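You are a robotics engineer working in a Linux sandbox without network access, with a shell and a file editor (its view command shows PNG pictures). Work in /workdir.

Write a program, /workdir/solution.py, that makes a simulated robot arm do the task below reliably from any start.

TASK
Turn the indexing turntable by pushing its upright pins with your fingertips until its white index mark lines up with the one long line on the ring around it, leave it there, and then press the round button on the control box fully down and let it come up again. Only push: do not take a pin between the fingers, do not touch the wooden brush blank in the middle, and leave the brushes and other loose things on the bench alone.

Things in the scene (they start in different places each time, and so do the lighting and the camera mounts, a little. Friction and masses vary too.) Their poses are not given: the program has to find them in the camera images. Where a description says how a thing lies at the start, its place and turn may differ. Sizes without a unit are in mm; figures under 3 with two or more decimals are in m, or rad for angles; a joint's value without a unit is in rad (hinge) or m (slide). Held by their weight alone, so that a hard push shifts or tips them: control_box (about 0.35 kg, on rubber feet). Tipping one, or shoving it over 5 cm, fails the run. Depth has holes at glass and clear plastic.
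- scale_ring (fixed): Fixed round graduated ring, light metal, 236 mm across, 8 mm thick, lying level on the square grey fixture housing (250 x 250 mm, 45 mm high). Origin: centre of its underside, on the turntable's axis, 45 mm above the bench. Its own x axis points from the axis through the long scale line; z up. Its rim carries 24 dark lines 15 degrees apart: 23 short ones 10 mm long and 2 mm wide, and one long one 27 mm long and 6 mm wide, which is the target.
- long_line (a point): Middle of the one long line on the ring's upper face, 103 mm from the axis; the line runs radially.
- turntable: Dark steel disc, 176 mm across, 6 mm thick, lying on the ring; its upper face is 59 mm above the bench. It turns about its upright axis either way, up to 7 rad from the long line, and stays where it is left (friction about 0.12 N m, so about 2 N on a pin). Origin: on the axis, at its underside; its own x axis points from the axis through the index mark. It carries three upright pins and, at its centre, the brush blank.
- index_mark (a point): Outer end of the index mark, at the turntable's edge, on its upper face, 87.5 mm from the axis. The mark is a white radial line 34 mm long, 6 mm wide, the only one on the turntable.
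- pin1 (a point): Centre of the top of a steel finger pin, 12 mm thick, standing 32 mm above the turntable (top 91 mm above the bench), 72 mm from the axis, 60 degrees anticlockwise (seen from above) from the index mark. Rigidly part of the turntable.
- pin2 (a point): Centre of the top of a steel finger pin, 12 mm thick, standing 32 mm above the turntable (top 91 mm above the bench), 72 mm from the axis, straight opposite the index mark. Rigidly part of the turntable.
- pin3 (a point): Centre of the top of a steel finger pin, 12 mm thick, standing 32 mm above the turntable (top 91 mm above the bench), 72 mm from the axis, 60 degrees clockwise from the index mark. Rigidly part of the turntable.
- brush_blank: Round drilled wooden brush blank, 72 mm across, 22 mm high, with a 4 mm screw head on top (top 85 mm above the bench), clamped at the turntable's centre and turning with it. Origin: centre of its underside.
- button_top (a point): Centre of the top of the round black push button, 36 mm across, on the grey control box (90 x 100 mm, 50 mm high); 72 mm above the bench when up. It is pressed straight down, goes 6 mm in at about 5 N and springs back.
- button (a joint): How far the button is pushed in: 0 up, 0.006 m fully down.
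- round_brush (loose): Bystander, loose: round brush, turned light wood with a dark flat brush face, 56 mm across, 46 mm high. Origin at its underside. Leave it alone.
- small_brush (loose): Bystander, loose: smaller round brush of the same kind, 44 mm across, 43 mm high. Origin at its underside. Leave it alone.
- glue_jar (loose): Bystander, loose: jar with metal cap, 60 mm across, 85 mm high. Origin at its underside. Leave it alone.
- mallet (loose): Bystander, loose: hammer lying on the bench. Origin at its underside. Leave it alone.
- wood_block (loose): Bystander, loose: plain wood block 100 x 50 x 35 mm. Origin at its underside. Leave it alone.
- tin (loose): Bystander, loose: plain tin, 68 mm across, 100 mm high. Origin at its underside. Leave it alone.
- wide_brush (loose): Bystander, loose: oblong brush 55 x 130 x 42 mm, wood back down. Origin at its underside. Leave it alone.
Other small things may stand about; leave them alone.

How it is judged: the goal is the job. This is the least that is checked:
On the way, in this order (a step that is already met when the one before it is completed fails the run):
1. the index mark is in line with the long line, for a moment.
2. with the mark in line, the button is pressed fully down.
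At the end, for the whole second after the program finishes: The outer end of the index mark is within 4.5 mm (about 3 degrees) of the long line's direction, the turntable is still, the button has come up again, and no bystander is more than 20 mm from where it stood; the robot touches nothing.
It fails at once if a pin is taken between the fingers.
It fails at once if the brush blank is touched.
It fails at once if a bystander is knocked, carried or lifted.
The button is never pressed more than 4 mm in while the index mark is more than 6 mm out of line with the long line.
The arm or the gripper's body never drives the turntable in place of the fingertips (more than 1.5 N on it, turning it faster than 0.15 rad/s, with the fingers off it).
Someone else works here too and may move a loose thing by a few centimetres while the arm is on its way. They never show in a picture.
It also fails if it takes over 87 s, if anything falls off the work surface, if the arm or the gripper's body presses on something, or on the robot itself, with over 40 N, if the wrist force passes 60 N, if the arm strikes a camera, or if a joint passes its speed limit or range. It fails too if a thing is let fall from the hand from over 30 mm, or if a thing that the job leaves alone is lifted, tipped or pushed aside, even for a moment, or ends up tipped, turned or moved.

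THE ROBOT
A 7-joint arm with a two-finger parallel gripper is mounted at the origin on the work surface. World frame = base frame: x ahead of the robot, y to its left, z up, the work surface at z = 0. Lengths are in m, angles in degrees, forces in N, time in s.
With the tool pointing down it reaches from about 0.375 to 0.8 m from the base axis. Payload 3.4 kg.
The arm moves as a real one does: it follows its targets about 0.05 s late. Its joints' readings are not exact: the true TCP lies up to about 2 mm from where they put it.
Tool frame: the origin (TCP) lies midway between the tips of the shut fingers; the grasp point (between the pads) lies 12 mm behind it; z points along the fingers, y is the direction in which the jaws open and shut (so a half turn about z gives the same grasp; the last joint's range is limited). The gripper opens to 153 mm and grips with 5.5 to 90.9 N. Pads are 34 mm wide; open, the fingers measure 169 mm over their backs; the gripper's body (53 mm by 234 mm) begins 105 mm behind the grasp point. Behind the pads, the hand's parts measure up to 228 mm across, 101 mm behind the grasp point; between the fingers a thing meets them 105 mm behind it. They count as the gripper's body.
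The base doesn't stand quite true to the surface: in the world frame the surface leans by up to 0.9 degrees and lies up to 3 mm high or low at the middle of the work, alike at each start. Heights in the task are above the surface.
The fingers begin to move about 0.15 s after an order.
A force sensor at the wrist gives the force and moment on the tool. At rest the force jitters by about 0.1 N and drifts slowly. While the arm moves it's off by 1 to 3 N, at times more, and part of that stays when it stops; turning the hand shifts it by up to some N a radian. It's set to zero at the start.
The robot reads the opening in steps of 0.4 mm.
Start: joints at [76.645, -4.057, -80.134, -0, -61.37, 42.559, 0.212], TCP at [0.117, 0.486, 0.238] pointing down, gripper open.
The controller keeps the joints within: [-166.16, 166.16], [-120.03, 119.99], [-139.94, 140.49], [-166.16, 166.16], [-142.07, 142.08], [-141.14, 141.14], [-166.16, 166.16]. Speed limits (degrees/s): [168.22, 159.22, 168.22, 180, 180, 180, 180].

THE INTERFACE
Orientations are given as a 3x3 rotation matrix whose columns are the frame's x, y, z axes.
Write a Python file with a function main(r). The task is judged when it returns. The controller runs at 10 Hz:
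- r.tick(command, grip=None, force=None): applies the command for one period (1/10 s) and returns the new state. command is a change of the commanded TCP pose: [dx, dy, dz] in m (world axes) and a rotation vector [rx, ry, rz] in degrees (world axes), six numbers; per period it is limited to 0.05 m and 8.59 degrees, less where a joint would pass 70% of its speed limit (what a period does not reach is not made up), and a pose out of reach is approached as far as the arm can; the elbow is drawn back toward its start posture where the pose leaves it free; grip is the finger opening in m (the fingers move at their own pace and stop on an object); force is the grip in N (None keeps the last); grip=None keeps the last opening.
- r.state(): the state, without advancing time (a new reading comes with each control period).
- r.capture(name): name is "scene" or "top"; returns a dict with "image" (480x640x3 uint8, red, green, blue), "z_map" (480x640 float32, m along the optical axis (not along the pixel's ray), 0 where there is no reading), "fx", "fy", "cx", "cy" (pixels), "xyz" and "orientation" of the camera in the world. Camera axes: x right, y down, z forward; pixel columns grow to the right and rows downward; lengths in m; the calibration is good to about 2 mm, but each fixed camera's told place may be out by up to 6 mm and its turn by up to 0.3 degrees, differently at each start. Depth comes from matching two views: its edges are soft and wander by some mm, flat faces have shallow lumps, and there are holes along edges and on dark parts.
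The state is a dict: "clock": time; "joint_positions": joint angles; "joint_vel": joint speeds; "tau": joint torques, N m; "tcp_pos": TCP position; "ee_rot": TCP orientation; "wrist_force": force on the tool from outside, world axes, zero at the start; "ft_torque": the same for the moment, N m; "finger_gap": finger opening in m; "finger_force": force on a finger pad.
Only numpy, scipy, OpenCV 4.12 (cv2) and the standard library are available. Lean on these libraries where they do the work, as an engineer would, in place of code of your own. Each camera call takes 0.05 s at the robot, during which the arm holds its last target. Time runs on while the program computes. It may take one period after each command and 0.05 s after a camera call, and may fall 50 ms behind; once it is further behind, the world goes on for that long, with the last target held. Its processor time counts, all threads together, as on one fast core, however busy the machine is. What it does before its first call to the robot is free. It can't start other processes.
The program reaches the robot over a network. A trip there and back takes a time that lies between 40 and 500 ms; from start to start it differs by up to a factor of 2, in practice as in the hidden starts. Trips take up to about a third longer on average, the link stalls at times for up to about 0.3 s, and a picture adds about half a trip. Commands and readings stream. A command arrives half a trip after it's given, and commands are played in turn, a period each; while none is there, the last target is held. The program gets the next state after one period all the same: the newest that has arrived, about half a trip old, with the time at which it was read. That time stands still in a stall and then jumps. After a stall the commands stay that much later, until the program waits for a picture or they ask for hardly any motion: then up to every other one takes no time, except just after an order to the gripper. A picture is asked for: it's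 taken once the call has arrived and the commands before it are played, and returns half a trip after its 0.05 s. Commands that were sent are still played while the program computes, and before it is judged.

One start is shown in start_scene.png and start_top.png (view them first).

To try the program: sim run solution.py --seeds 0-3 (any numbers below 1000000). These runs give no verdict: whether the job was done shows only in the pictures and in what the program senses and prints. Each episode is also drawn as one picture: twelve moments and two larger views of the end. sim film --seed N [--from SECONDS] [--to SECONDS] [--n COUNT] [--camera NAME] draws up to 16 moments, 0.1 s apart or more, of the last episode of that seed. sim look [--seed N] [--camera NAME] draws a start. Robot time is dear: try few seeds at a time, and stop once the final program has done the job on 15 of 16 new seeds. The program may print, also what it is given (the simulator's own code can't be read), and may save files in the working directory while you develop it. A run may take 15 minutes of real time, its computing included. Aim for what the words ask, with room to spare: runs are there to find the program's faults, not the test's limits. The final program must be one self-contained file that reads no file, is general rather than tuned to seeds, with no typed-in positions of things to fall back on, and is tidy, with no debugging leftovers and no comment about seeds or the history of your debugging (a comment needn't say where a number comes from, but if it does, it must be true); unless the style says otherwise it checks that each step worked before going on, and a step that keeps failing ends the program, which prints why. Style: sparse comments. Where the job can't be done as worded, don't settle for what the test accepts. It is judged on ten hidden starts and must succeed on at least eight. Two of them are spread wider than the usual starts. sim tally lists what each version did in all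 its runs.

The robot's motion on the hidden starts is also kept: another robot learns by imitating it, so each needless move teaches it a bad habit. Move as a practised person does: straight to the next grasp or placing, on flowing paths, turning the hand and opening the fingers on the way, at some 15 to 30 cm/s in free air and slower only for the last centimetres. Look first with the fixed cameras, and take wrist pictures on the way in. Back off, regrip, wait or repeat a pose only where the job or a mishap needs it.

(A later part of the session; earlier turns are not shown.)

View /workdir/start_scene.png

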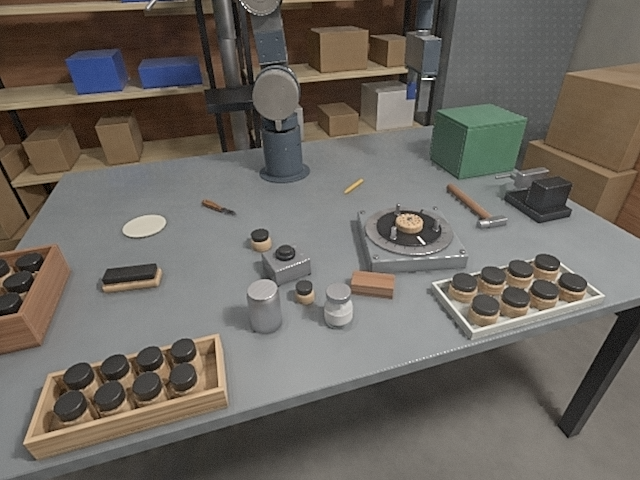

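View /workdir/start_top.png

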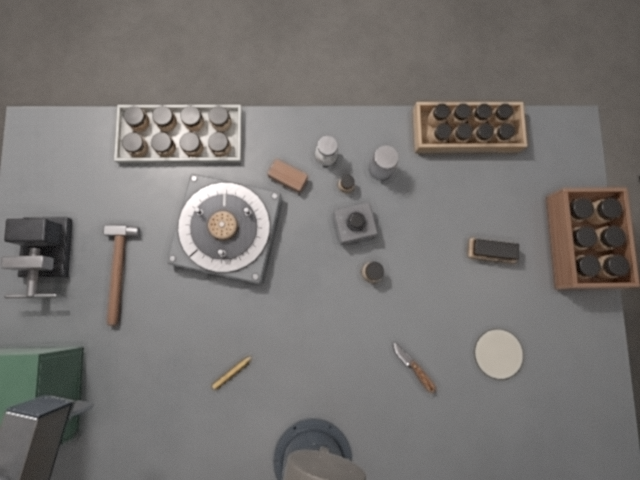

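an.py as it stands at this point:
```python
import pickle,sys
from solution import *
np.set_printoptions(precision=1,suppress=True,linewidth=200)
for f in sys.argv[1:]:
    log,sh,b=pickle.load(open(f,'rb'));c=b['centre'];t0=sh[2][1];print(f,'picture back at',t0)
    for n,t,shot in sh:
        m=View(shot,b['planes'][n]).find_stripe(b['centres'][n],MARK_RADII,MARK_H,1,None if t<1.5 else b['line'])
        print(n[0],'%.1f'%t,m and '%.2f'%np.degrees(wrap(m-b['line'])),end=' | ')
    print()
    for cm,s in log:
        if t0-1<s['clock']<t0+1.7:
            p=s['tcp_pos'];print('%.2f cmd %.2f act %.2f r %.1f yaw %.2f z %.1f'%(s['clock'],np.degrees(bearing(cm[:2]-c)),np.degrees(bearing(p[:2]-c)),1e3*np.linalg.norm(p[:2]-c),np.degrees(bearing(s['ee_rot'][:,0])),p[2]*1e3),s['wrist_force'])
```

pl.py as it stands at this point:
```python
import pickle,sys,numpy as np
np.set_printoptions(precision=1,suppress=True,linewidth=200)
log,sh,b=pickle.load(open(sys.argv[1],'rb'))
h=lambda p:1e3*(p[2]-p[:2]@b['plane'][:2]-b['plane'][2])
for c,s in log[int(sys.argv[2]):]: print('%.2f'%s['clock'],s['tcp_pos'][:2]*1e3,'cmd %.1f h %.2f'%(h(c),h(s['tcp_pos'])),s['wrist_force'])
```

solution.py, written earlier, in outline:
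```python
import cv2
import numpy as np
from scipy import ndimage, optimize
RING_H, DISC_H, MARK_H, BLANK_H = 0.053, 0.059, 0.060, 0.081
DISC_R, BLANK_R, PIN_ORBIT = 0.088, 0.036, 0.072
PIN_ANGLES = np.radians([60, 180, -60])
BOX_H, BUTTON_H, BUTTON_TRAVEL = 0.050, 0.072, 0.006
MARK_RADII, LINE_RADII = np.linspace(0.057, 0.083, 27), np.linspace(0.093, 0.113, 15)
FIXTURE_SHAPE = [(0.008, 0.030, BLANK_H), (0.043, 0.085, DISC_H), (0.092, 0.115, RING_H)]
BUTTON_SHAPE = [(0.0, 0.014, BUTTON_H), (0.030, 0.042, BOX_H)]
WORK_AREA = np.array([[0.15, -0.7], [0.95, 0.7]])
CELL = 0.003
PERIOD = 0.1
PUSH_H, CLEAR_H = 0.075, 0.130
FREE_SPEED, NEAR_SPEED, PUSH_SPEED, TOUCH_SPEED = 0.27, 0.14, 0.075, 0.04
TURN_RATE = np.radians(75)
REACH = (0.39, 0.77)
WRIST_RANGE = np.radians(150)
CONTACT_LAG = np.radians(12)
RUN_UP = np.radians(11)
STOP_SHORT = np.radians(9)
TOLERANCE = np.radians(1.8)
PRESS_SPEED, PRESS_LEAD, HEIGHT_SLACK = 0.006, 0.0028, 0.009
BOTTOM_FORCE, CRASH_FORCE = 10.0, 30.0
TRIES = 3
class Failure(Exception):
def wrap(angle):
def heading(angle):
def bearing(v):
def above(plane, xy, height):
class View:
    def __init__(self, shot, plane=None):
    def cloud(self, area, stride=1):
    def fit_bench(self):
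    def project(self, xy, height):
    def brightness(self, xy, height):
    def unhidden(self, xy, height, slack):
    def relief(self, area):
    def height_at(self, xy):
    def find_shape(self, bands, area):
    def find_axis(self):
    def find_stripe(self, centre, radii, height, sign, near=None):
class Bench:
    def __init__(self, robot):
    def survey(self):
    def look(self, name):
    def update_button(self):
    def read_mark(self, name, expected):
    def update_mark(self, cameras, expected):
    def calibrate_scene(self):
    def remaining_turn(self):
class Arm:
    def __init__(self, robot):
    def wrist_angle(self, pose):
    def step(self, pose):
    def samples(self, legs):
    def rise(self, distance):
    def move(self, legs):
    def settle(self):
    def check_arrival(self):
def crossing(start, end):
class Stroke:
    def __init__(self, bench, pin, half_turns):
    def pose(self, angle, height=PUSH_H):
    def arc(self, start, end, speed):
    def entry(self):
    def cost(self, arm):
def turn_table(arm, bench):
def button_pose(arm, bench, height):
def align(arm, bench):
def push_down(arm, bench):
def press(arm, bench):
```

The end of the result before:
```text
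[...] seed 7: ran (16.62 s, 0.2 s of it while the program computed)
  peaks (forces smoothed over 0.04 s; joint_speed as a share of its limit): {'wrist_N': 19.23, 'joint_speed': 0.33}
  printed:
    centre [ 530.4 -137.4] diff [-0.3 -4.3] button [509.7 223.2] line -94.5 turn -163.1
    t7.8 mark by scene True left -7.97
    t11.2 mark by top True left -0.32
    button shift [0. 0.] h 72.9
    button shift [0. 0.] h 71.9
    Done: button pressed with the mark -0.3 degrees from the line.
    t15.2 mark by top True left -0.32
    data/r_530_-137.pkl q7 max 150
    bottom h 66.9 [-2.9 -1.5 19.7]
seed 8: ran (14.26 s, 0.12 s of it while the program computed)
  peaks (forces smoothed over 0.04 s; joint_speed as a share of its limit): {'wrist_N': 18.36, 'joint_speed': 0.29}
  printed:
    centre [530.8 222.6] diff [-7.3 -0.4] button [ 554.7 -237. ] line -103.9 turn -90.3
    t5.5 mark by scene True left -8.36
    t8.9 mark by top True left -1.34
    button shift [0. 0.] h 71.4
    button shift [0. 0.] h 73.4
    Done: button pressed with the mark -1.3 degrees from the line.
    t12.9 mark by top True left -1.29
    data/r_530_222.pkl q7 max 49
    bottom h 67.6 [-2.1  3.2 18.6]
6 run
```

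```bash
cd /workdir; python3 an.py data/r_526_137.pkl data/r_565_-102.pkl data/r_485_-149.pkl data/r_482_-75.pkl data/r_530_-137.pkl data/r_530_222.pkl data/r_620_61.pkl data/r_571_145.pkl| grep -v cmd; python3 an.py data/r_530_222.pkl data/r_482_-75.pkl data/r_526_137.pkl
python3 - <<'E'
import pickle
from solution import *
rows=[]
for f in ('530_222','482_-75','565_-102'):
    log,sh,b=pickle.load(open(f'data/r_{f}.pkl','rb'));L=[]
    for n,t,shot in (sh[0],sh[2],sh[3],sh[4]):
        v=View(shot,b['planes'][n]);p,_=v.project(b['centres'][n],DISC_H);y,x=int(p[0]),int(p[1])
        L.append(cv2.resize(shot['image'][y-52:y+52,x-55:x+55,::-1],None,fx=4,fy=4,interpolation=2))
    rows.append(np.hstack(L))
cv2.imwrite('pics/a.png',np.vstack(rows))
E
```

View /workdir/pics/a.png

```text
data/r_526_137.pkl picture back at 7.1917
t 0.2 165.98 | s 0.5 166.04 | s 7.2 8.33 | t 10.6 -1.01 | s 10.8 -0.79 | s 15.2 -0.79 | t 15.5 -1.01 | 
data/r_565_-102.pkl picture back at 6.325
t 0.2 -96.34 | s 0.4 -96.49 | s 6.3 -12.93 | t 10.1 0.29 | s 10.3 1.06 | s 13.5 1.06 | t 13.7 0.27 | 
data/r_485_-149.pkl picture back at 7.55
t 0.2 -155.46 | s 0.6 -154.97 | s 7.5 -8.27 | t 11.1 0.93 | s 11.4 0.51 | s 15.5 0.51 | t 15.8 0.92 | 
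data/r_482_-75.pkl picture back at 5.1333
t 0.1 -41.96 | s 0.4 -41.45 | s 5.1 -8.36 | t 8.1 -1.04 | s 8.3 -0.59 | s 11.7 -0.60 | t 11.9 -1.01 | 
data/r_530_-137.pkl picture back at 7.8
t 0.2 163.08 | s 0.4 163.00 | s 7.8 7.97 | t 11.2 0.32 | s 11.4 -0.20 | s 15.0 -0.21 | t 15.2 0.32 | 
data/r_530_222.pkl picture back at 5.5
t 0.2 90.30 | s 0.4 91.13 | s 5.5 8.36 | t 8.9 1.34 | s 9.1 0.19 | s 12.7 0.20 | t 12.9 1.29 | 
data/r_620_61.pkl picture back at 5.975
t 0.2 -96.00 | s 0.5 -95.60 | s 6.0 -14.19 | t 8.9 1.07 | s 9.2 1.12 | s 13.3 1.11 | t 13.6 1.06 | 
data/r_571_145.pkl picture back at 6.4167
t 0.1 -131.56 | s 0.3 -131.28 | s 6.4 -11.95 | t 9.8 0.56 | s 10.0 -0.24 | s 13.4 -0.25 | t 13.6 0.49 | 
data/r_530_222.pkl picture back at 5.5
t 0.2 90.30 | s 0.4 91.13 | s 5.5 8.36 | t 8.9 1.34 | s 9.1 0.19 | s 12.7 0.20 | t 12.9 1.29 | 
4.52 cmd -12.34 act 8.53 r 69.5 yaw -173.34 z 71.9 [-3.8  5.1 -0.1]
4.61 cmd -17.04 act 2.95 r 69.3 yaw -178.81 z 71.9 [-3.5  5.8  0.8]
4.72 cmd -20.34 act -3.65 r 69.1 yaw 174.73 z 72.0 [-3.1  5.7 -1. ]
4.83 cmd -22.15 act -10.01 r 69.2 yaw 168.58 z 72.2 [-1.5  6.5 -0.2]
4.92 cmd -22.79 act -15.13 r 69.3 yaw 163.78 z 72.3 [-1.8  6.8 -0.3]
5.03 cmd -22.89 act -18.85 r 69.5 yaw 160.30 z 72.4 [-1.3  5.3 -0.3]
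5.12 cmd -22.89 act -20.83 r 69.6 yaw 158.41 z 72.5 [-1.3  6.  -0.8]
5.22 cmd -22.89 act -21.74 r 70.1 yaw 157.45 z 72.6 [-0.5  6.1  0.4]
5.58 cmd -23.29 act -22.19 r 71.7 yaw 157.13 z 72.9 [-0.9  6.1  0.2]
5.68 cmd -24.48 act -22.39 r 71.9 yaw 156.99 z 72.8 [-0.9  6.   0.2]
5.80 cmd -26.22 act -22.95 r 72.2 yaw 156.14 z 72.7 [-0.3  7.1  0.9]
5.90 cmd -28.10 act -24.46 r 72.2 yaw 154.69 z 72.7 [-0.3  6.5  1.7]
6.00 cmd -29.58 act -26.53 r 72.1 yaw 153.01 z 72.7 [0.4 5.6 1.2]
6.10 cmd -30.27 act -28.49 r 72.1 yaw 151.30 z 72.8 [0.  5.3 1.1]
6.19 cmd -30.41 act -29.81 r 72.0 yaw 150.19 z 72.8 [0.1 5.6 0.6]
6.30 cmd -29.77 act -30.32 r 72.1 yaw 149.65 z 72.8 [0.4 5.5 0.4]
6.40 cmd -28.42 act -30.28 r 72.1 yaw 149.54 z 72.9 [-0.1  4.7 -0.5]
6.50 cmd -27.03 act -30.00 r 72.3 yaw 149.50 z 73.7 [ 0.3  3.1 -0.3]
6.59 cmd -25.65 act -28.79 r 72.1 yaw 149.51 z 76.7 [ 0.3  3.4 -1.1]
6.70 cmd -25.62 act -26.91 r 72.1 yaw 149.55 z 84.3 [ 0.3  3.8 -1.4]
6.79 cmd -29.38 act -25.55 r 72.3 yaw 149.60 z 93.9 [-0.2  4.3 -0.6]
6.90 cmd -37.26 act -25.56 r 73.4 yaw 149.70 z 108.1 [-0.1  4.7  0.4]
6.99 cmd -47.31 act -29.34 r 76.1 yaw 149.80 z 118.9 [0.9 5.2 1. ]
7.10 cmd -56.96 act -39.34 r 83.8 yaw 149.78 z 126.8 [0.1 6.1 0.8]
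7.18 cmd -64.31 act -48.90 r 94.6 yaw 149.71 z 129.1 [0.2 4.8 0.9]
data/r_482_-75.pkl picture back at 5.1333
t 0.1 -41.96 | s 0.4 -41.45 | s 5.1 -8.36 | t 8.1 -1.04 | s 8.3 -0.59 | s 11.7 -0.60 | t 11.9 -1.01 | 
4.21 cmd 115.74 act 107.01 r 71.0 yaw -73.11 z 77.7 [ 2.6  1.6 -0.4]
4.31 cmd 121.05 act 112.47 r 71.1 yaw -67.78 z 77.8 [ 1.1  1.6 -0. ]
4.41 cmd 125.19 act 118.09 r 71.1 yaw -62.32 z 77.8 [ 2.6  0.9 -0.4]
4.51 cmd 127.83 act 123.06 r 71.2 yaw -57.52 z 77.9 [ 1.8 -0.5 -1.6]
4.61 cmd 129.11 act 126.76 r 71.3 yaw -53.99 z 78.1 [ 2.5 -0.7 -1.2]
4.71 cmd 129.43 act 128.95 r 71.4 yaw -51.88 z 78.2 [ 1.9 -0.7 -0.6]
4.80 cmd 129.43 act 129.74 r 71.5 yaw -50.97 z 78.2 [ 1.7 -0.9 -0.8]
4.91 cmd 129.43 act 129.76 r 71.6 yaw -50.69 z 78.2 [ 1.4 -0.7 -0.6]
5.23 cmd 129.83 act 129.61 r 72.3 yaw -50.59 z 78.1 [-0.2 -0.8  0.1]
5.33 cmd 131.02 act 129.58 r 72.4 yaw -50.40 z 78.1 [-0.  -0.7  0.1]
5.43 cmd 132.89 act 129.80 r 72.4 yaw -49.51 z 78.2 [ 1.3  0.3 -2. ]
5.53 cmd 135.04 act 130.87 r 72.5 yaw -47.98 z 78.4 [ 1.7  0.4 -2.3]
5.63 cmd 136.79 act 132.84 r 72.5 yaw -46.17 z 78.4 [ 0.9  0.1 -1.7]
5.72 cmd 137.75 act 134.77 r 72.4 yaw -44.38 z 78.4 [ 1.8  0.8 -1.4]
5.83 cmd 138.03 act 136.51 r 72.4 yaw -42.82 z 78.5 [ 1.  -0.5 -0.9]
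5.93 cmd 137.38 act 137.32 r 72.4 yaw -42.14 z 78.5 [ 1.  -0.1 -1.1]
6.03 cmd 136.04 act 137.45 r 72.4 yaw -41.99 z 78.5 [ 1.  -0.  -1.4]
6.13 cmd 134.65 act 137.20 r 72.7 yaw -42.02 z 79.2 [-0.6 -1.  -0.4]
6.23 cmd 133.26 act 135.94 r 73.1 yaw -42.01 z 82.7 [-1.1 -1.  -0.9]
6.33 cmd 131.90 act 134.36 r 73.1 yaw -41.98 z 89.9 [-1.  -1.  -0.9]
6.43 cmd 128.58 act 132.68 r 73.0 yaw -41.98 z 100.8 [-0.4 -0.9 -1. ]
6.53 cmd 122.09 act 130.31 r 73.4 yaw -42.06 z 114.0 [-0.2 -1.7 -1. ]
6.63 cmd 114.23 act 125.48 r 77.2 yaw -42.17 z 125.2 [-0.2 -2.   0.5]
6.73 cmd 106.94 act 118.37 r 87.6 yaw -42.18 z 131.9 [-1.5 -2.6  1.5]
data/r_526_137.pkl picture back at 7.1917
t 0.2 165.98 | s 0.5 166.04 | s 7.2 8.33 | t 10.6 -1.01 | s 10.8 -0.79 | s 15.2 -0.79 | t 15.5 -1.01 | 
6.22 cmd 93.69 act 107.93 r 72.2 yaw 105.82 z 79.6 [-2.  -9.7  1.3]
6.32 cmd 88.38 act 102.18 r 72.0 yaw 99.88 z 79.5 [-3.4 -8.5  2.1]
6.41 cmd 84.23 act 96.80 r 71.8 yaw 94.53 z 79.5 [-3.1 -7.6  1.2]
6.52 cmd 81.59 act 90.94 r 71.6 yaw 88.79 z 79.4 [-4.1 -8.3  0.6]
6.62 cmd 80.31 act 86.53 r 71.6 yaw 84.62 z 79.3 [-3.3 -7.   0.9]
6.71 cmd 79.99 act 83.83 r 71.7 yaw 82.06 z 79.2 [-2.4 -6.9  1.2]
6.82 cmd 79.99 act 82.11 r 71.8 yaw 80.52 z 79.3 [-3.3 -6.9 -1.2]
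6.92 cmd 79.99 act 81.21 r 72.0 yaw 80.08 z 79.5 [-3.5 -6.1 -1.2]
7.30 cmd 79.59 act 80.17 r 72.3 yaw 80.00 z 80.3 [-3.1 -5.9 -1.6]
7.39 cmd 78.39 act 80.04 r 72.3 yaw 79.88 z 80.3 [-3.4 -6.  -1. ]
7.49 cmd 76.60 act 79.55 r 72.3 yaw 79.36 z 80.3 [-3.6 -6.1 -1. ]
7.59 cmd 74.60 act 78.32 r 72.2 yaw 78.11 z 80.3 [-3.7 -6.1 -1.7]
7.69 cmd 73.00 act 76.40 r 72.2 yaw 76.30 z 80.3 [-4.2 -6.4 -1.1]
7.78 cmd 72.20 act 74.66 r 72.1 yaw 74.67 z 80.2 [-4.2 -6.5 -0.5]
7.89 cmd 72.00 act 72.52 r 72.4 yaw 72.91 z 80.3 [-3.4 -6.3 -0.1]
7.98 cmd 72.65 act 71.78 r 72.5 yaw 72.21 z 80.3 [-3.9 -6.8 -0.3]
8.09 cmd 73.99 act 71.71 r 72.5 yaw 71.98 z 80.3 [-3.5 -5.9 -0.2]
8.19 cmd 75.38 act 71.85 r 72.6 yaw 71.93 z 80.9 [-1.  -5.2 -0.3]
8.29 cmd 76.76 act 73.18 r 72.6 yaw 71.93 z 83.6 [-0.8 -5.4 -0.7]
8.39 cmd 77.21 act 75.67 r 72.0 yaw 71.96 z 89.4 [-1.6 -5.6 -0.5]
8.48 cmd 75.53 act 77.19 r 72.2 yaw 72.00 z 98.5 [-1.7 -5.5 -0.2]
8.59 cmd 70.48 act 77.17 r 72.1 yaw 72.08 z 112.8 [-1.7 -4.8 -0.7]
8.68 cmd 57.42 act 74.98 r 68.8 yaw 72.20 z 124.3 [-1.7 -4.4 -0. ]
8.79 cmd 20.89 act 68.65 r 56.9 yaw 72.22 z 132.8 [-0.7 -3.9  0.6]
```

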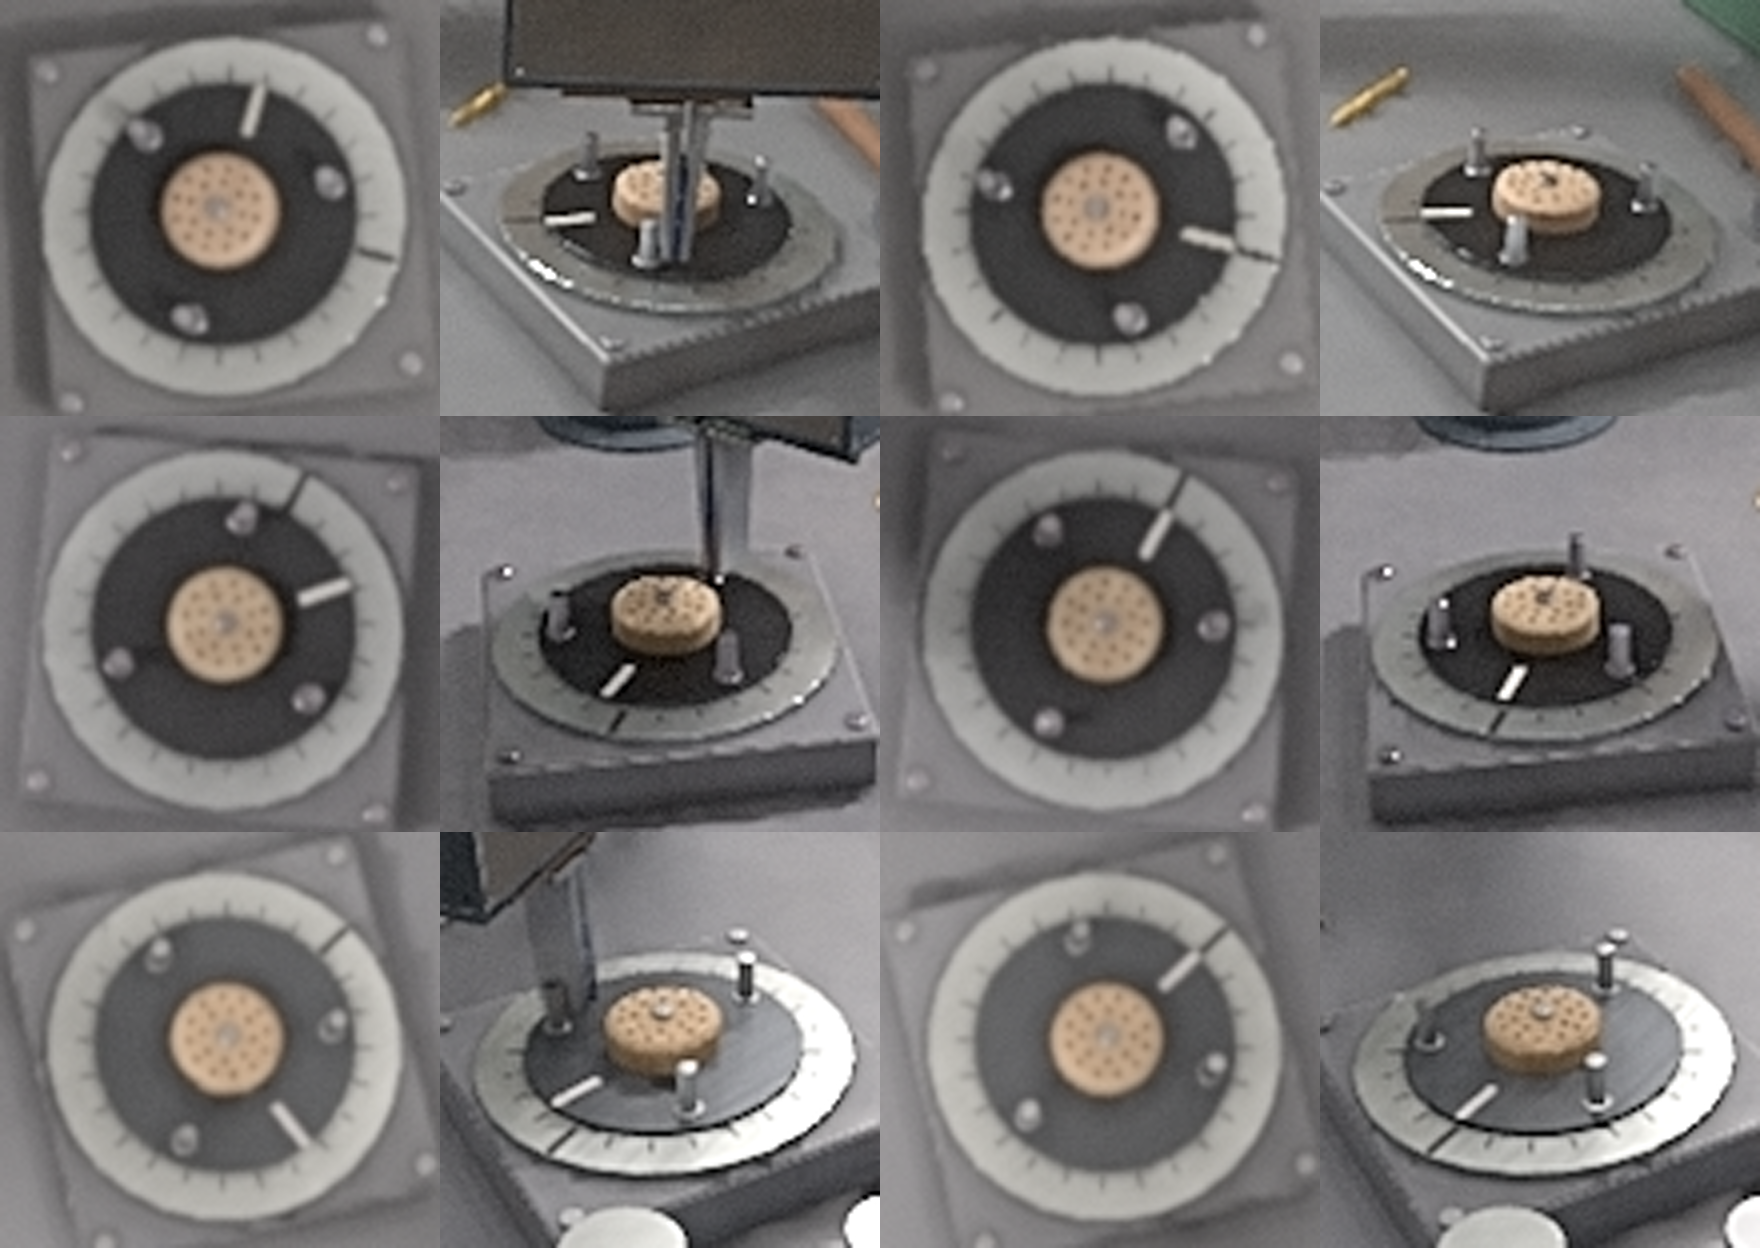

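```bash
cd /workdir; python3 pl.py data/r_530_222.pkl -34; sed -n '160,$p' solution.py; sim run solution.py --seeds 100-107
```

```text
8.70 [ 553.7 -231.9] cmd 130.0 h 130.75 [ 0.3  2.7 -0.2]
9.22 [ 554.9 -235.8] cmd 128.3 h 130.65 [0.2 3.7 0. ]
9.32 [ 555.  -235.9] cmd 123.0 h 130.56 [0.2 3.7 0.3]
9.43 [ 555.9 -236.2] cmd 114.3 h 128.37 [-0.   3.8 -0. ]
9.51 [ 555.8 -236.2] cmd 102.9 h 123.22 [-0.8  4.7  0.8]
9.61 [ 555.5 -236.1] cmd 91.9 h 113.28 [-0.1  3.7  1.1]
9.72 [ 554.1 -235.8] cmd 83.5 h 99.93 [-0.9  3.6  0.8]
9.82 [ 553.7 -235.9] cmd 77.9 h 89.06 [ 0.2  3.5 -0.2]
9.93 [ 553.6 -236. ] cmd 74.8 h 80.60 [ 0.1  4.  -0.5]
10.03 [ 554.1 -236.3] cmd 72.9 h 76.46 [-0.1  3.6 -0.4]
10.12 [ 554.8 -236.6] cmd 71.8 h 74.75 [-0.4  3.8  0.1]
10.22 [ 555.2 -236.8] cmd 71.2 h 73.77 [-0.6  3.7  1.5]
10.32 [ 555.2 -236.8] cmd 70.6 h 73.00 [-0.2  3.6  1.8]
10.43 [ 555.2 -236.8] cmd 70.0 h 72.34 [-0.4  3.7  2.4]
10.53 [ 555.2 -236.8] cmd 69.5 h 71.62 [-0.5  3.4  2.7]
10.62 [ 555.2 -236.8] cmd 69.4 h 70.96 [0.2 3.2 3.4]
10.72 [ 555.2 -236.8] cmd 68.8 h 70.37 [0.3 2.8 3.4]
10.82 [ 555.2 -236.8] cmd 68.2 h 70.21 [0.3 3.  3.7]
10.93 [ 555.2 -236.8] cmd 67.6 h 69.65 [0.3 2.7 3.7]
11.02 [ 555.2 -236.8] cmd 67.0 h 68.97 [0.8 2.9 4.5]
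11.02 [ 555.2 -236.8] cmd 66.4 h 68.97 [0.8 2.9 4.5]
11.02 [ 555.2 -236.8] cmd 66.2 h 68.97 [0.8 2.9 4.5]
11.31 [ 555.2 -236.8] cmd 66.2 h 67.81 [0.4 2.4 7.8]
11.42 [ 555.2 -236.8] cmd 65.8 h 67.77 [-0.3  2.7  9.5]
11.53 [ 555.2 -236.8] cmd 65.2 h 67.69 [-0.8  2.8 13. ]
11.62 [ 555.2 -236.9] cmd 67.0 h 67.69 [-1.1  2.8 13.3]
11.72 [ 555.2 -236.9] cmd 72.2 h 67.57 [-2.1  3.2 18.6]
11.82 [ 555.2 -236.9] cmd 81.0 h 67.69 [-1.6  3.3 13. ]
11.93 [ 555.1 -236.8] cmd 93.2 h 70.15 [3.  2.3 2.7]
12.02 [ 553.1 -236. ] cmd 106.6 h 76.76 [ 0.2  3.6 -0.9]
12.12 [ 553.2 -236. ] cmd 117.5 h 90.23 [-0.8  4.5 -0.3]
12.22 [ 554.7 -236.6] cmd 125.0 h 104.39 [-0.4  4.3 -0.3]
12.31 [ 556.1 -237.2] cmd 128.9 h 117.06 [0.4 4.1 1.1]
12.43 [ 556.2 -237.3] cmd 130.0 h 126.93 [-0.1  3.6  0.5]
        clear = clear & np.roll(clear, side, 0) & np.roll(clear, -side, 0)
        ridge = value - np.maximum(np.roll(value, side, 0), np.roll(value, -side, 0))
        ridge, count = np.sort(np.where(clear, ridge, np.inf), axis=1), clear.sum(1)
        contrast = np.where(count >= 5, ridge[np.arange(len(angles)), count // 4], 0)
        if near is not None:
            contrast[np.abs(wrap(angles - near)) > np.radians(20)] = 0
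        best = contrast.argmax()
        if contrast[best] < 15:
            return None
        window = best + np.arange(-side, side + 1)
        profile = value[window % len(angles)][:, clear[best]].mean(1)
        weight = np.maximum(profile - 0.3 * profile.max() - 0.7 * max(profile[0], profile[-1]), 1e-9)
        return wrap(np.average(window, weights=weight) * step)


class Bench:
    """Where things are. Each camera keeps its own estimates; the arm uses their mean."""

    def __init__(self, robot):
        self.robot = robot
        self.mark_bias = {"top": 0.0, "scene": 0.0}
        for _ in range(TRIES):
            missing = self.survey()
            if not missing:
                return
        raise Failure(f"cannot find the {missing}")

    def survey(self):
        """Locate everything; returns the name of what was not found, if anything."""
        views = {name: View(self.robot.capture(name)) for name in ("top", "scene")}
        self.planes = {name: view.plane for name, view in views.items()}
        self.centres = {name: view.find_axis() for name, view in views.items()}
        if any(centre is None for centre in self.centres.values()):
            return "turntable"
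        self.plane = np.mean(list(self.planes.values()), axis=0)
        self.centre = np.mean(list(self.centres.values()), axis=0)
        self.eye = views["scene"].origin[:2]
        top, axis = views["top"], self.centres["top"]
        self.mark = top.find_stripe(axis, MARK_RADII, MARK_H, 1)
        self.line = top.find_stripe(axis, LINE_RADII, RING_H, -1)
        button = top.find_shape(BUTTON_SHAPE, WORK_AREA)
        self.button = None if button is None else button + self.centre - axis
        found = {"index mark": self.mark, "long line": self.line, "button": self.button}
        return ", ".join(name for name, place in found.items() if place is None)

    def look(self, name):
        return View(self.robot.capture(name), self.planes[name])

    def update_button(self):
        """Follow the button if its box has been moved; returns its height, NaN if it is not seen."""
        view = self.look("scene")
        seen = view.find_shape(BUTTON_SHAPE, self.button + [[-0.13], [0.13]])
        if seen is None:
            return np.nan
        place = seen + self.centre - self.centres["scene"]
        if np.linalg.norm(place - self.button) > 0.010:
            self.button = place
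        return view.height_at(seen)

    def read_mark(self, name, expected):
        return self.look(name).find_stripe(self.centres[name], MARK_RADII, MARK_H, 1, expected)

    def update_mark(self, cameras, expected):
        """Measure the mark with the first camera that sees it; False if none does."""
        for name in cameras:
            mark = self.read_mark(name, expected)
            if mark is not None:
                self.mark = mark - self.mark_bias[name]
                return True
        return False

    def calibrate_scene(self):
        mark = self.read_mark("scene", self.mark)
        if mark is not None:
            self.mark_bias["scene"] = wrap(mark - self.mark)

    def remaining_turn(self):
        return wrap(self.line - self.mark)


class Arm:
    """Moves the downward-pointing tool through poses (x, y, z, yaw); yaw is never wrapped."""

    def __init__(self, robot):
        self.robot = robot
        state = robot.state()
        self.pose = np.append(state["tcp_pos"], bearing(np.asarray(state["ee_rot"])[:, 0]))
        self.wrist_zero = np.radians(state["joint_positions"][6]) + self.pose[3] - bearing(self.pose)

    def wrist_angle(self, pose):
        return self.wrist_zero + bearing(pose) - pose[..., 3]

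    def step(self, pose):
        change = pose - self.pose
        self.pose = pose
        return self.robot.tick([*change[:3], 0.0, 0.0, np.degrees(change[3])], grip=0.0)

    def samples(self, legs):
        """One pose per period along (pose, speed) legs, with corners and speed changes rounded off."""
        poses = np.array([self.pose] + [pose for pose, _ in legs])
        change = np.diff(poses, axis=0)
        spans = np.maximum(np.linalg.norm(change[:, :3], axis=1) / [speed for _, speed in legs],
                           np.abs(change[:, 3]) / TURN_RATE)
        times = np.r_[0, np.cumsum(spans + 1e-6)]
        ticks = PERIOD * np.arange(-1, np.ceil(times[-1] / PERIOD) + 3)
        path = np.stack([np.interp(ticks, times, column) for column in poses.T], -1)
        return ndimage.convolve1d(path, np.array([1, 2, 2, 2, 1]) / 8, axis=0, mode="nearest")

    def rise(self, distance):
        for pose in self.samples([(self.pose + [0, 0, distance, 0], NEAR_SPEED)]):
            self.step(pose)

    def move(self, legs):
        rest = np.asarray(self.robot.state()["wrist_force"])
        for pose in self.samples(legs):
            if np.linalg.norm(self.step(pose)["wrist_force"] - rest) > CRASH_FORCE:
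                self.rise(CLEAR_H - PUSH_H)
                raise Failure("the hand ran into something")

    def settle(self):
        for _ in range(2):
            self.step(self.pose)

    def check_arrival(self):
        for _ in range(10):
            if np.linalg.norm(self.robot.state()["tcp_pos"] - self.pose[:3]) < 0.006:
                return
            self.step(self.pose)
        raise Failure("the arm cannot reach its target")


def crossing(start, end):
    """Legs through free air: straight, but bowed away from the base as far as the reach demands."""
    share = np.linspace(0, 1, 21)[1:, None]
    line = start + share * (end - start)
    outward = np.r_[heading(bearing(start + end)), 0, 0]
    nearest = min(REACH[0], np.hypot(*start[:2]), np.hypot(*end[:2])) - 0.002
    for bow in np.arange(0, 0.3, 0.005):
        path = line + 4 * share * (1 - share) * bow * outward
        if np.hypot(path[:, 0], path[:, 1]).min() >= nearest:
            break
    return [(pose, FREE_SPEED) for pose in path]


class Stroke:
    """A push along the pins' circle, with the back of one finger kept square to the pin."""

    def __init__(self, bench, pin, half_turns):
        self.bench, self.yaw_offset = bench, np.pi * half_turns
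        turn = bench.remaining_turn()
        self.way = np.copysign(1, turn)
        self.start = wrap(bench.mark + pin) - self.way * CONTACT_LAG
        self.end = self.start + turn

    def pose(self, angle, height=PUSH_H):
        xy = self.bench.centre + PIN_ORBIT * heading(angle)
        return np.append(above(self.bench.plane, xy, height), angle + self.yaw_offset)

    def arc(self, start, end, speed):
        angles = np.linspace(start, end, int(abs(end - start) / 0.05) + 2)[1:]
        return [(self.pose(angle), speed) for angle in angles]

    def entry(self):
        return self.pose(self.start - self.way * 2 * RUN_UP, CLEAR_H)

    def cost(self, arm):
        """Seconds to get there, plus penalties for straining the arm or hiding the mark."""
        entry = self.entry()
        path = np.array([entry] + [self.pose(angle) for angle in np.linspace(self.start, self.end, 9)])
        radius = np.hypot(path[:, 0], path[:, 1])
        overreach = max(0, REACH[0] - radius.min(), radius.max() - REACH[1])
        overturn = max(0, np.abs(arm.wrist_angle(path)).max() - WRIST_RANGE)
        mark = self.bench.centre + PIN_ORBIT * heading(self.bench.line)
        sight = mark + np.linspace(0, 0.15, 16)[:, None] * heading(bearing(self.bench.eye - mark))
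        hiding = max(0, 0.055 - np.linalg.norm(sight - path[-1, :2], axis=1).min())
        travel = np.linalg.norm(entry[:3] - arm.pose[:3]) / FREE_SPEED
        turning = abs(entry[3] - arm.pose[3]) / TURN_RATE
        return np.hypot(travel, turning) + 300 * overreach + 100 * overturn + 200 * hiding


def turn_table(arm, bench):
    """Push the mark onto the line; returns the legs that lift the fingers clear."""
    stroke = min((Stroke(bench, pin, half_turns) for pin in PIN_ANGLES for half_turns in range(-3, 4)),
                 key=lambda candidate: candidate.cost(arm))
    way, first_mark = stroke.way, bench.mark
    landing = stroke.start - way * RUN_UP
    angle = stroke.end - way * STOP_SHORT
    touched = landing + way * min(1.5 * RUN_UP, abs(angle - landing))
    easing = angle - way * min(RUN_UP / 3, abs(angle - touched))
    arm.move(crossing(arm.pose, stroke.entry()) + [(stroke.pose(landing), NEAR_SPEED)]
             + stroke.arc(landing, touched, TOUCH_SPEED) + stroke.arc(touched, easing, PUSH_SPEED)
             + stroke.arc(easing, angle, TOUCH_SPEED))

    # Once the finger is on the pin, the rest of the turn hardly depends on the cameras' offsets.
    for _ in range(10):
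        arm.settle()
        seen = bench.update_mark(("scene", "top"), bench.line - way * STOP_SHORT)
        arm.check_arrival()
        lag = wrap(angle - bearing(arm.robot.state()["tcp_pos"][:2] - bench.centre))
        rest = way * (bench.remaining_turn() - lag if seen else stroke.end - angle)
        if rest < TOLERANCE / 4:
            break
        arm.move(stroke.arc(angle, angle + way * rest, TOUCH_SPEED))
        angle += way * rest
        was_on_pin = way * wrap(bench.mark - first_mark) > TOLERANCE / 2
        if was_on_pin or not seen:
            break

    back = np.r_[0.007 * heading(angle - way * np.pi / 2), 0, 0]
    return [(stroke.pose(angle, PUSH_H + 0.004) + back, PUSH_SPEED), (stroke.pose(angle, CLEAR_H) + back, NEAR_SPEED)]


def button_pose(arm, bench, height):
    pose = np.append(above(bench.plane, bench.button, height), arm.pose[3])
    wrist = arm.wrist_angle(pose)
    pose[3] += wrist - np.clip(wrist, -WRIST_RANGE, WRIST_RANGE)
    return pose


def align(arm, bench):
    """Ends above the button, with the mark seen to be in line."""
    for _ in range(TRIES):
        lift = turn_table(arm, bench)
        arm.move(lift + crossing(lift[-1][0], button_pose(arm, bench, CLEAR_H)))
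        if not (bench.update_mark(("top", "scene"), bench.line) or bench.update_mark(("top",), None)):
            raise Failure("cannot see the index mark to check it")
        if abs(bench.remaining_turn()) < TOLERANCE:
            return
    raise Failure(f"the mark stays {np.degrees(bench.remaining_turn()):.1f} degrees from the long line")


def push_down(arm, bench):
    """Descend on the button; True if it bottoms out at about the height it should."""
    top = button_pose(arm, bench, BUTTON_H)
    bottom = top[2] - BUTTON_TRAVEL
    deepest = top - [0, 0, BUTTON_TRAVEL + HEIGHT_SLACK + PRESS_LEAD, 0]
    path = list(arm.samples([(top + [0, 0, 0.012, 0], NEAR_SPEED), (top + [0, 0, 0.001, 0], TOUCH_SPEED),
                             (deepest, PRESS_SPEED)]))
    state = arm.robot.state()
    rest = state["wrist_force"][2]
    for _ in range(2 * len(path)):
        # Readings come late: limiting the target's lead over them limits the force at the end stop.
        floor = min(top[2] - 0.002, state["tcp_pos"][2] - PRESS_LEAD, arm.pose[2])
        state = arm.step(path.pop(0) if path[0][2] >= floor else np.r_[top[:2], floor, top[3]])
        if state["wrist_force"][2] - rest > BOTTOM_FORCE:
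            return abs(state["tcp_pos"][2] - bottom) < HEIGHT_SLACK
        if not path:
            break
    return False


def press(arm, bench):
    raised = bench.update_button()
    for _ in range(TRIES):
        arm.check_arrival()
        bottomed = push_down(arm, bench)
        arm.rise(button_pose(arm, bench, CLEAR_H)[2] - arm.pose[2])
        if all(raised - bench.update_button() > 0.6 * BUTTON_TRAVEL for _ in range(TRIES)):
            raise Failure("the button does not come up again")
        if bottomed:
            return
    raise Failure("the button's end stop is not felt where it should be")


def main(r):
    try:
        arm, bench = Arm(r), Bench(r)
        align(arm, bench)
        press(arm, bench)
        print(f"Done: button pressed with the mark {np.degrees(bench.remaining_turn()):.1f} degrees from the line.")
    except Failure as failure:
        print(f"Stopped: {failure}.")
seed 100: ran (15.05 s, 0.1 s of it while the program computed)
  peaks (forces smoothed over 0.04 s; joint_speed as a share of its limit): {'wrist_N': 17.51, 'joint_speed': 0.38}
  printed:
    Done: button pressed with the mark -1.1 degrees from the line.
seed 101: ran (14.22 s, 0.14 s of it while the program computed)
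  peaks (forces smoothed over 0.04 s; joint_speed as a share of its limit): {'wrist_N': 19.41, 'joint_speed': 0.33}
  printed:
    Done: button pressed with the mark 1.1 degrees from the line.
seed 102: ran (16.49 s, 0.07 s of it while the program computed)
  peaks (forces smoothed over 0.04 s; joint_speed as a share of its limit): {'wrist_N': 21.53, 'joint_speed': 0.32}
  printed:
    Done: button pressed with the mark 0.7 degrees from the line.
seed 103: ran (15.51 s, 0.13 s of it while the program computed)
  peaks (forces smoothed over 0.04 s; joint_speed as a share of its limit): {'wrist_N': 20.05, 'joint_speed': 0.3}
  printed:
    Done: button pressed with the mark -0.9 degrees from the line.
seed 104: ran (14.53 s, 0.07 s of it while the program computed)
  peaks (forces smoothed over 0.04 s; joint_speed as a share of its limit): {'wrist_N': 21.22, 'joint_speed': 0.31}
  printed:
    Done: button pressed with the mark 0.7 degrees from the line.
seed 105: ran (15.64 s, 0.13 s of it while the program computed)
  peaks (forces smoothed over 0.04 s; joint_speed as a share of its limit): {'wrist_N': 21.2, 'joint_speed': 0.37}
  printed:
    Done: button pressed with the mark 0.6 degrees from the line.
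seed 106: ran (15.64 s, 0.14 s of it while the program computed)
  peaks (forces smoothed over 0.04 s; joint_speed as a share of its limit): {'wrist_N': 16.15, 'joint_speed': 0.31}
  printed:
    Done: button pressed with the mark -0.2 degrees from the line.
seed 107: ran (13.87 s, 0.06 s of it while the program computed)
  peaks (forces smoothed over 0.04 s; joint_speed as a share of its limit): {'wrist_N': 14.51, 'joint_speed': 0.31}
  printed:
    Done: button pressed with the mark 0.5 degrees from the line.
seed 100 drawn, picture: /workdir/pics/film_29_100.png
seed 101 drawn, picture: /workdir/pics/film_29_101.png
seed 102 drawn, picture: /workdir/pics/film_29_102.png
seed 103 drawn, picture: /workdir/pics/film_29_103.png
seed 104 drawn, picture: /workdir/pics/film_29_104.png
seed 105 drawn, picture: /workdir/pics/film_29_105.png
seed 106 drawn, picture: /workdir/pics/film_29_106.png
seed 107 drawn, picture: /workdir/pics/film_29_107.png
8 run
```

```bash
cd /workdir; python3 - <<'E'
s=open('solution.py').read()
a='''< TOLERANCE:
            return
'''
assert s.count(a)==1
s=s.replace(a,a+"        bench.calibrate_scene()\n")
open('solution.py','w').write(s)
E
cat solution.py tail.py > dev.py; cat >> dev.py <<'E'
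def faulty(s):
    o=sv(s); s.mark_bias['scene']=np.radians(4); s.button=s.button+[.025,-.03]; return o
Bench.survey=faulty
E
sim run dev.py --seeds 9 && sim run solution.py --seeds 200-207 | grep -v printed
```

```text
seed 9: ran (25.59 s, 0.16 s of it while the program computed)
  peaks (forces smoothed over 0.04 s; joint_speed as a share of its limit): {'wrist_N': 19.24, 'joint_speed': 0.33}
  printed:
    centre [ 586.6 -176.6] diff [5.4 0.4] button [589.   95.5] line -167.8 turn 83.9
    t6.8 mark by scene True left 15.53
    t9.6 mark by top True left -2.20
    t12.4 mark by scene True left -2.20
    t13.4 mark by scene True left -2.19
    t14.4 mark by scene True left -2.19
    t15.3 mark by scene True left -2.21
    t16.3 mark by scene True left -2.21
    t17.3 mark by scene True left 0.09
    t19.6 mark by top True left 0.12
    button shift [-30.7  31.4] h 72.5
    button shift [0. 0.] h 72.7
    Done: button pressed with the mark 0.1 degrees from the line.
    t24.2 mark by top True left 0.12
    data/r_586_-176.pkl q7 max 139
    bottom h 64.6 [-4.   0.2 19.1]
seed 9 drawn, picture: /workdir/pics/film_30_9.png
1 run
seed 200: ran (14.32 s, 0.12 s of it while the program computed)
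  peaks (forces smoothed over 0.04 s; joint_speed as a share of its limit): {'wrist_N': 19.79, 'joint_speed': 0.3}
    Done: button pressed with the mark 0.1 degrees from the line.
seed 201: ran (13.26 s, 0.12 s of it while the program computed)
  peaks (forces smoothed over 0.04 s; joint_speed as a share of its limit): {'wrist_N': 15.51, 'joint_speed': 0.35}
    Done: button pressed with the mark 0.1 degrees from the line.
seed 202: ran (14.98 s, 0.12 s of it while the program computed)
  peaks (forces smoothed over 0.04 s; joint_speed as a share of its limit): {'wrist_N': 12.22, 'joint_speed': 0.32}
    Done: button pressed with the mark -0.6 degrees from the line.
seed 203: ran (14.67 s, 0.12 s of it while the program computed)
  peaks (forces smoothed over 0.04 s; joint_speed as a share of its limit): {'wrist_N': 12.33, 'joint_speed': 0.31}
    Done: button pressed with the mark 0.9 degrees from the line.
seed 204: ran (14.69 s, 0.1 s of it while the program computed)
  peaks (forces smoothed over 0.04 s; joint_speed as a share of its limit): {'wrist_N': 17.76, 'joint_speed': 0.42}
    Done: button pressed with the mark 0.1 degrees from the line.
seed 205: ran (14.91 s, 0.13 s of it while the program computed)
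  peaks (forces smoothed over 0.04 s; joint_speed as a share of its limit): {'wrist_N': 14.97, 'joint_speed': 0.33}
    Done: button pressed with the mark -0.2 degrees from the line.
seed 206: ran (13.32 s, 0.12 s of it while the program computed)
  peaks (forces smoothed over 0.04 s; joint_speed as a share of its limit): {'wrist_N': 17.44, 'joint_speed': 0.36}
    Done: button pressed with the mark -0.1 degrees from the line.
seed 207: ran (15.42 s, 0.13 s of it while the program computed)
  peaks (forces smoothed over 0.04 s; joint_speed as a share of its limit): {'wrist_N': 17.66, 'joint_speed': 0.37}
    Done: button pressed with the mark -0.6 degrees from the line.
seed 200 drawn, picture: /workdir/pics/film_38_200.png
seed 201 drawn, picture: /workdir/pics/film_38_201.png
seed 202 drawn, picture: /workdir/pics/film_38_202.png
seed 203 drawn, picture: /workdir/pics/film_38_203.png
seed 204 drawn, picture: /workdir/pics/film_38_204.png
seed 205 drawn, picture: /workdir/pics/film_38_205.png
seed 206 drawn, picture: /workdir/pics/film_38_206.png
seed 207 drawn, picture: /workdir/pics/film_38_207.png
8 run
```

```bash
cd /workdir; sim run solution.py --seeds 208-215 | grep -v printed; sim tally; python3 - <<'E'
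import cv2,glob,numpy as np
L=[cv2.imread(glob.glob(f'pics/film_*_{s}.png')[0])[740:1020,90:530] for s in range(200,216)]
cv2.imwrite('pics/a.png',np.vstack([np.hstack(L[i:i+4]) for i in range(0,16,4)]))
E
```

View /workdir/pics/a.png

```text
seed 208: ran (14.12 s, 0.12 s of it while the program computed)
  peaks (forces smoothed over 0.04 s; joint_speed as a share of its limit): {'wrist_N': 21.64, 'joint_speed': 0.44}
    Done: button pressed with the mark -0.9 degrees from the line.
seed 209: ran (17.11 s, 0.08 s of it while the program computed)
  peaks (forces smoothed over 0.04 s; joint_speed as a share of its limit): {'wrist_N': 16.22, 'joint_speed': 0.3}
    Done: button pressed with the mark -0.2 degrees from the line.
seed 210: ran (13.9 s, 0.13 s of it while the program computed)
  peaks (forces smoothed over 0.04 s; joint_speed as a share of its limit): {'wrist_N': 20.8, 'joint_speed': 0.37}
    Done: button pressed with the mark 0.5 degrees from the line.
seed 211: ran (14.37 s, 0.12 s of it while the program computed)
  peaks (forces smoothed over 0.04 s; joint_speed as a share of its limit): {'wrist_N': 20.19, 'joint_speed': 0.38}
    Done: button pressed with the mark -0.9 degrees from the line.
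seed 212: ran (17.33 s, 0.12 s of it while the program computed)
  peaks (forces smoothed over 0.04 s; joint_speed as a share of its limit): {'wrist_N': 21.17, 'joint_speed': 0.31}
    Done: button pressed with the mark 0.2 degrees from the line.
seed 213: ran (16.05 s, 0.1 s of it while the program computed)
  peaks (forces smoothed over 0.04 s; joint_speed as a share of its limit): {'wrist_N': 18.9, 'joint_speed': 0.31}
    Done: button pressed with the mark -0.9 degrees from the line.
seed 214: ran (15.32 s, 0.11 s of it while the program computed)
  peaks (forces smoothed over 0.04 s; joint_speed as a share of its limit): {'wrist_N': 18.07, 'joint_speed': 0.3}
    Done: button pressed with the mark -0.6 degrees from the line.
seed 215: ran (15.32 s, 0.13 s of it while the program computed)
  peaks (forces smoothed over 0.04 s; joint_speed as a share of its limit): {'wrist_N': 19.97, 'joint_speed': 0.31}
    Done: button pressed with the mark -0.5 degrees from the line.
seed 208 drawn, picture: /workdir/pics/film_46_208.png
seed 209 drawn, picture: /workdir/pics/film_46_209.png
seed 210 drawn, picture: /workdir/pics/film_46_210.png
seed 211 drawn, picture: /workdir/pics/film_46_211.png
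seed 212 drawn, picture: /workdir/pics/film_46_212.png
seed 213 drawn, picture: /workdir/pics/film_46_213.png
seed 214 drawn, picture: /workdir/pics/film_46_214.png
seed 215 drawn, picture: /workdir/pics/film_46_215.png
8 run
version 1, grab.py: 8 runs, on seeds 0-7; peak wrist force 0 N, highest fall 0 mm, largest shift of a thing to be left alone 0 mm
version 2, probe.py: 1 runs, on seeds 0; peak wrist force 1 N, highest fall 0 mm, largest shift of a thing to be left alone 0 mm
version 3, dev.py: 1 runs, on seeds 6; peak wrist force 19 N, highest fall 0 mm, largest shift of a thing to be left alone 0 mm
version 4, dev.py: 5 runs, on seeds 0-4; peak wrist force 22 N, highest fall 0 mm, largest shift of a thing to be left alone 0 mm
version 5, dev.py: 6 runs, on seeds 0-1,3,5,7-8; peak wrist force 19 N, highest fall 0 mm, largest shift of a thing to be left alone 0 mm
version 6, solution.py: 8 runs, on seeds 100-107; peak wrist force 22 N, highest fall 0 mm, largest shift of a thing to be left alone 0 mm
version 7, dev.py: 1 runs, on seeds 9; peak wrist force 19 N, highest fall 0 mm, largest shift of a thing to be left alone 0 mm
version 8, solution.py as it stands: 16 runs, on seeds 200-215; peak wrist force 22 N, highest fall 0 mm, largest shift of a thing to be left alone 0 mm
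```

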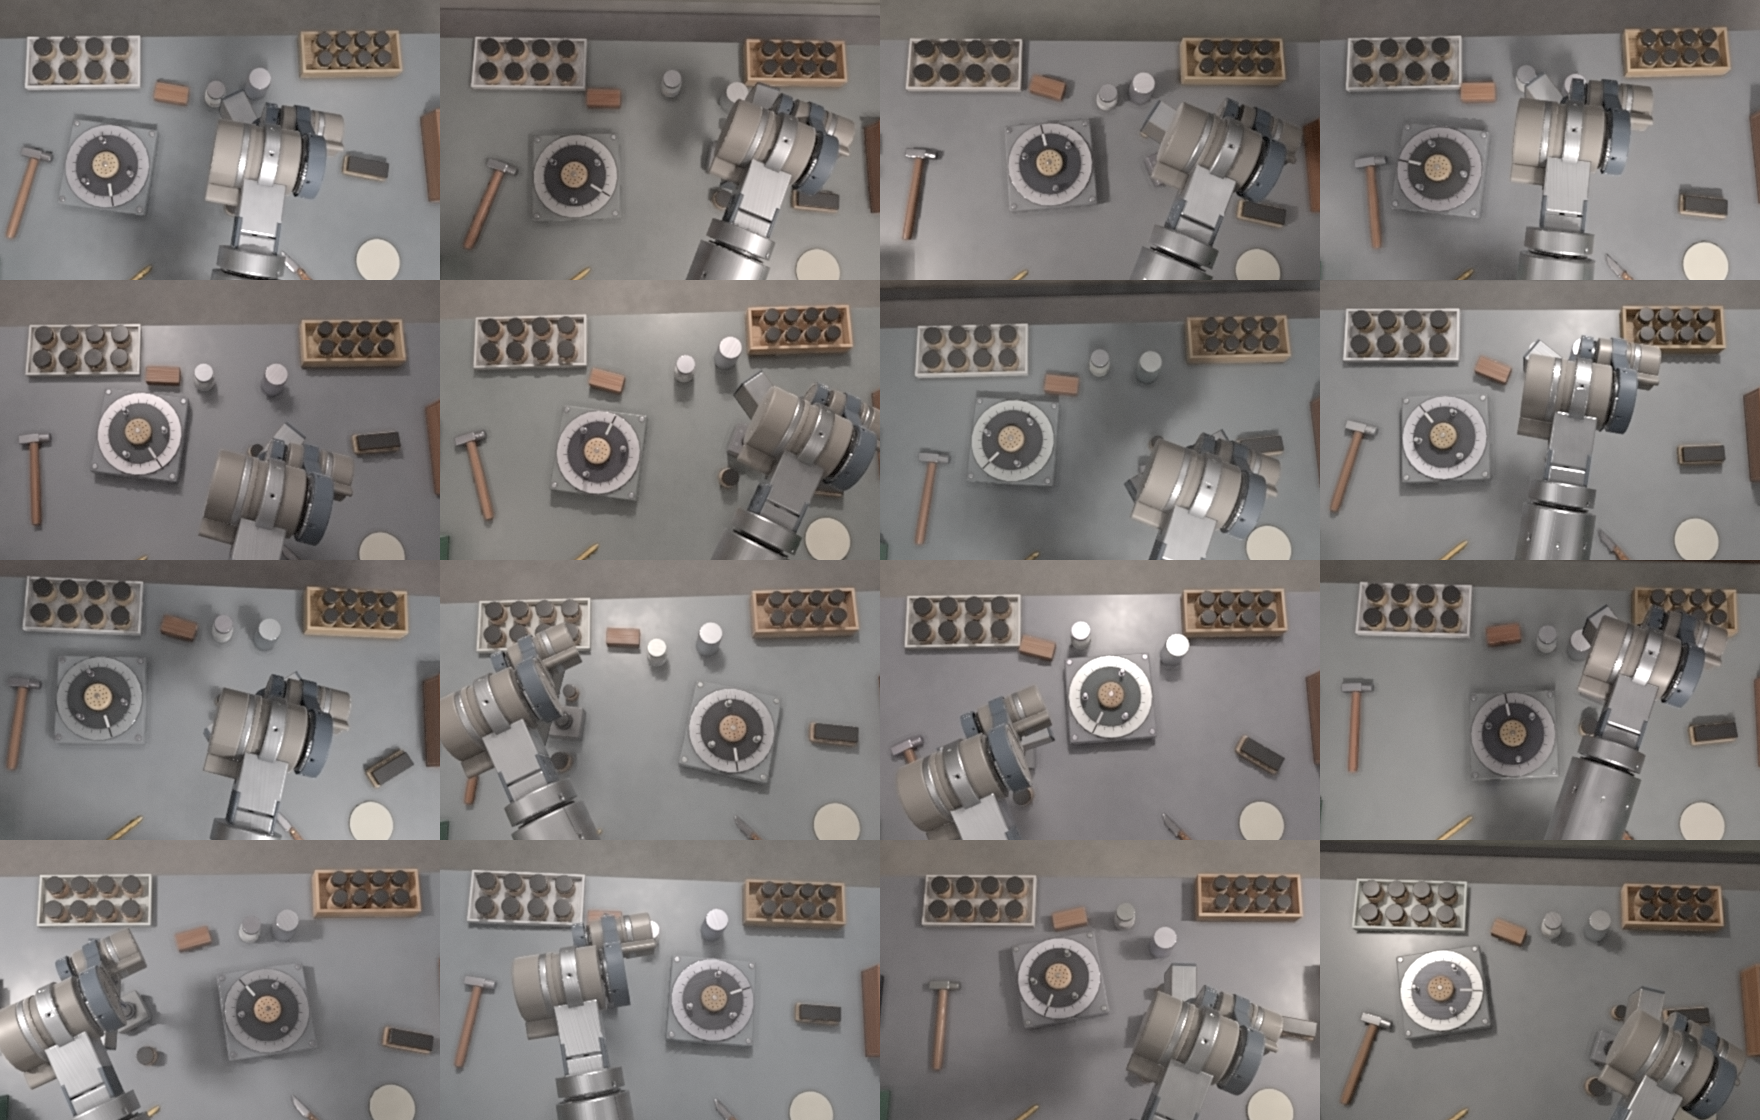

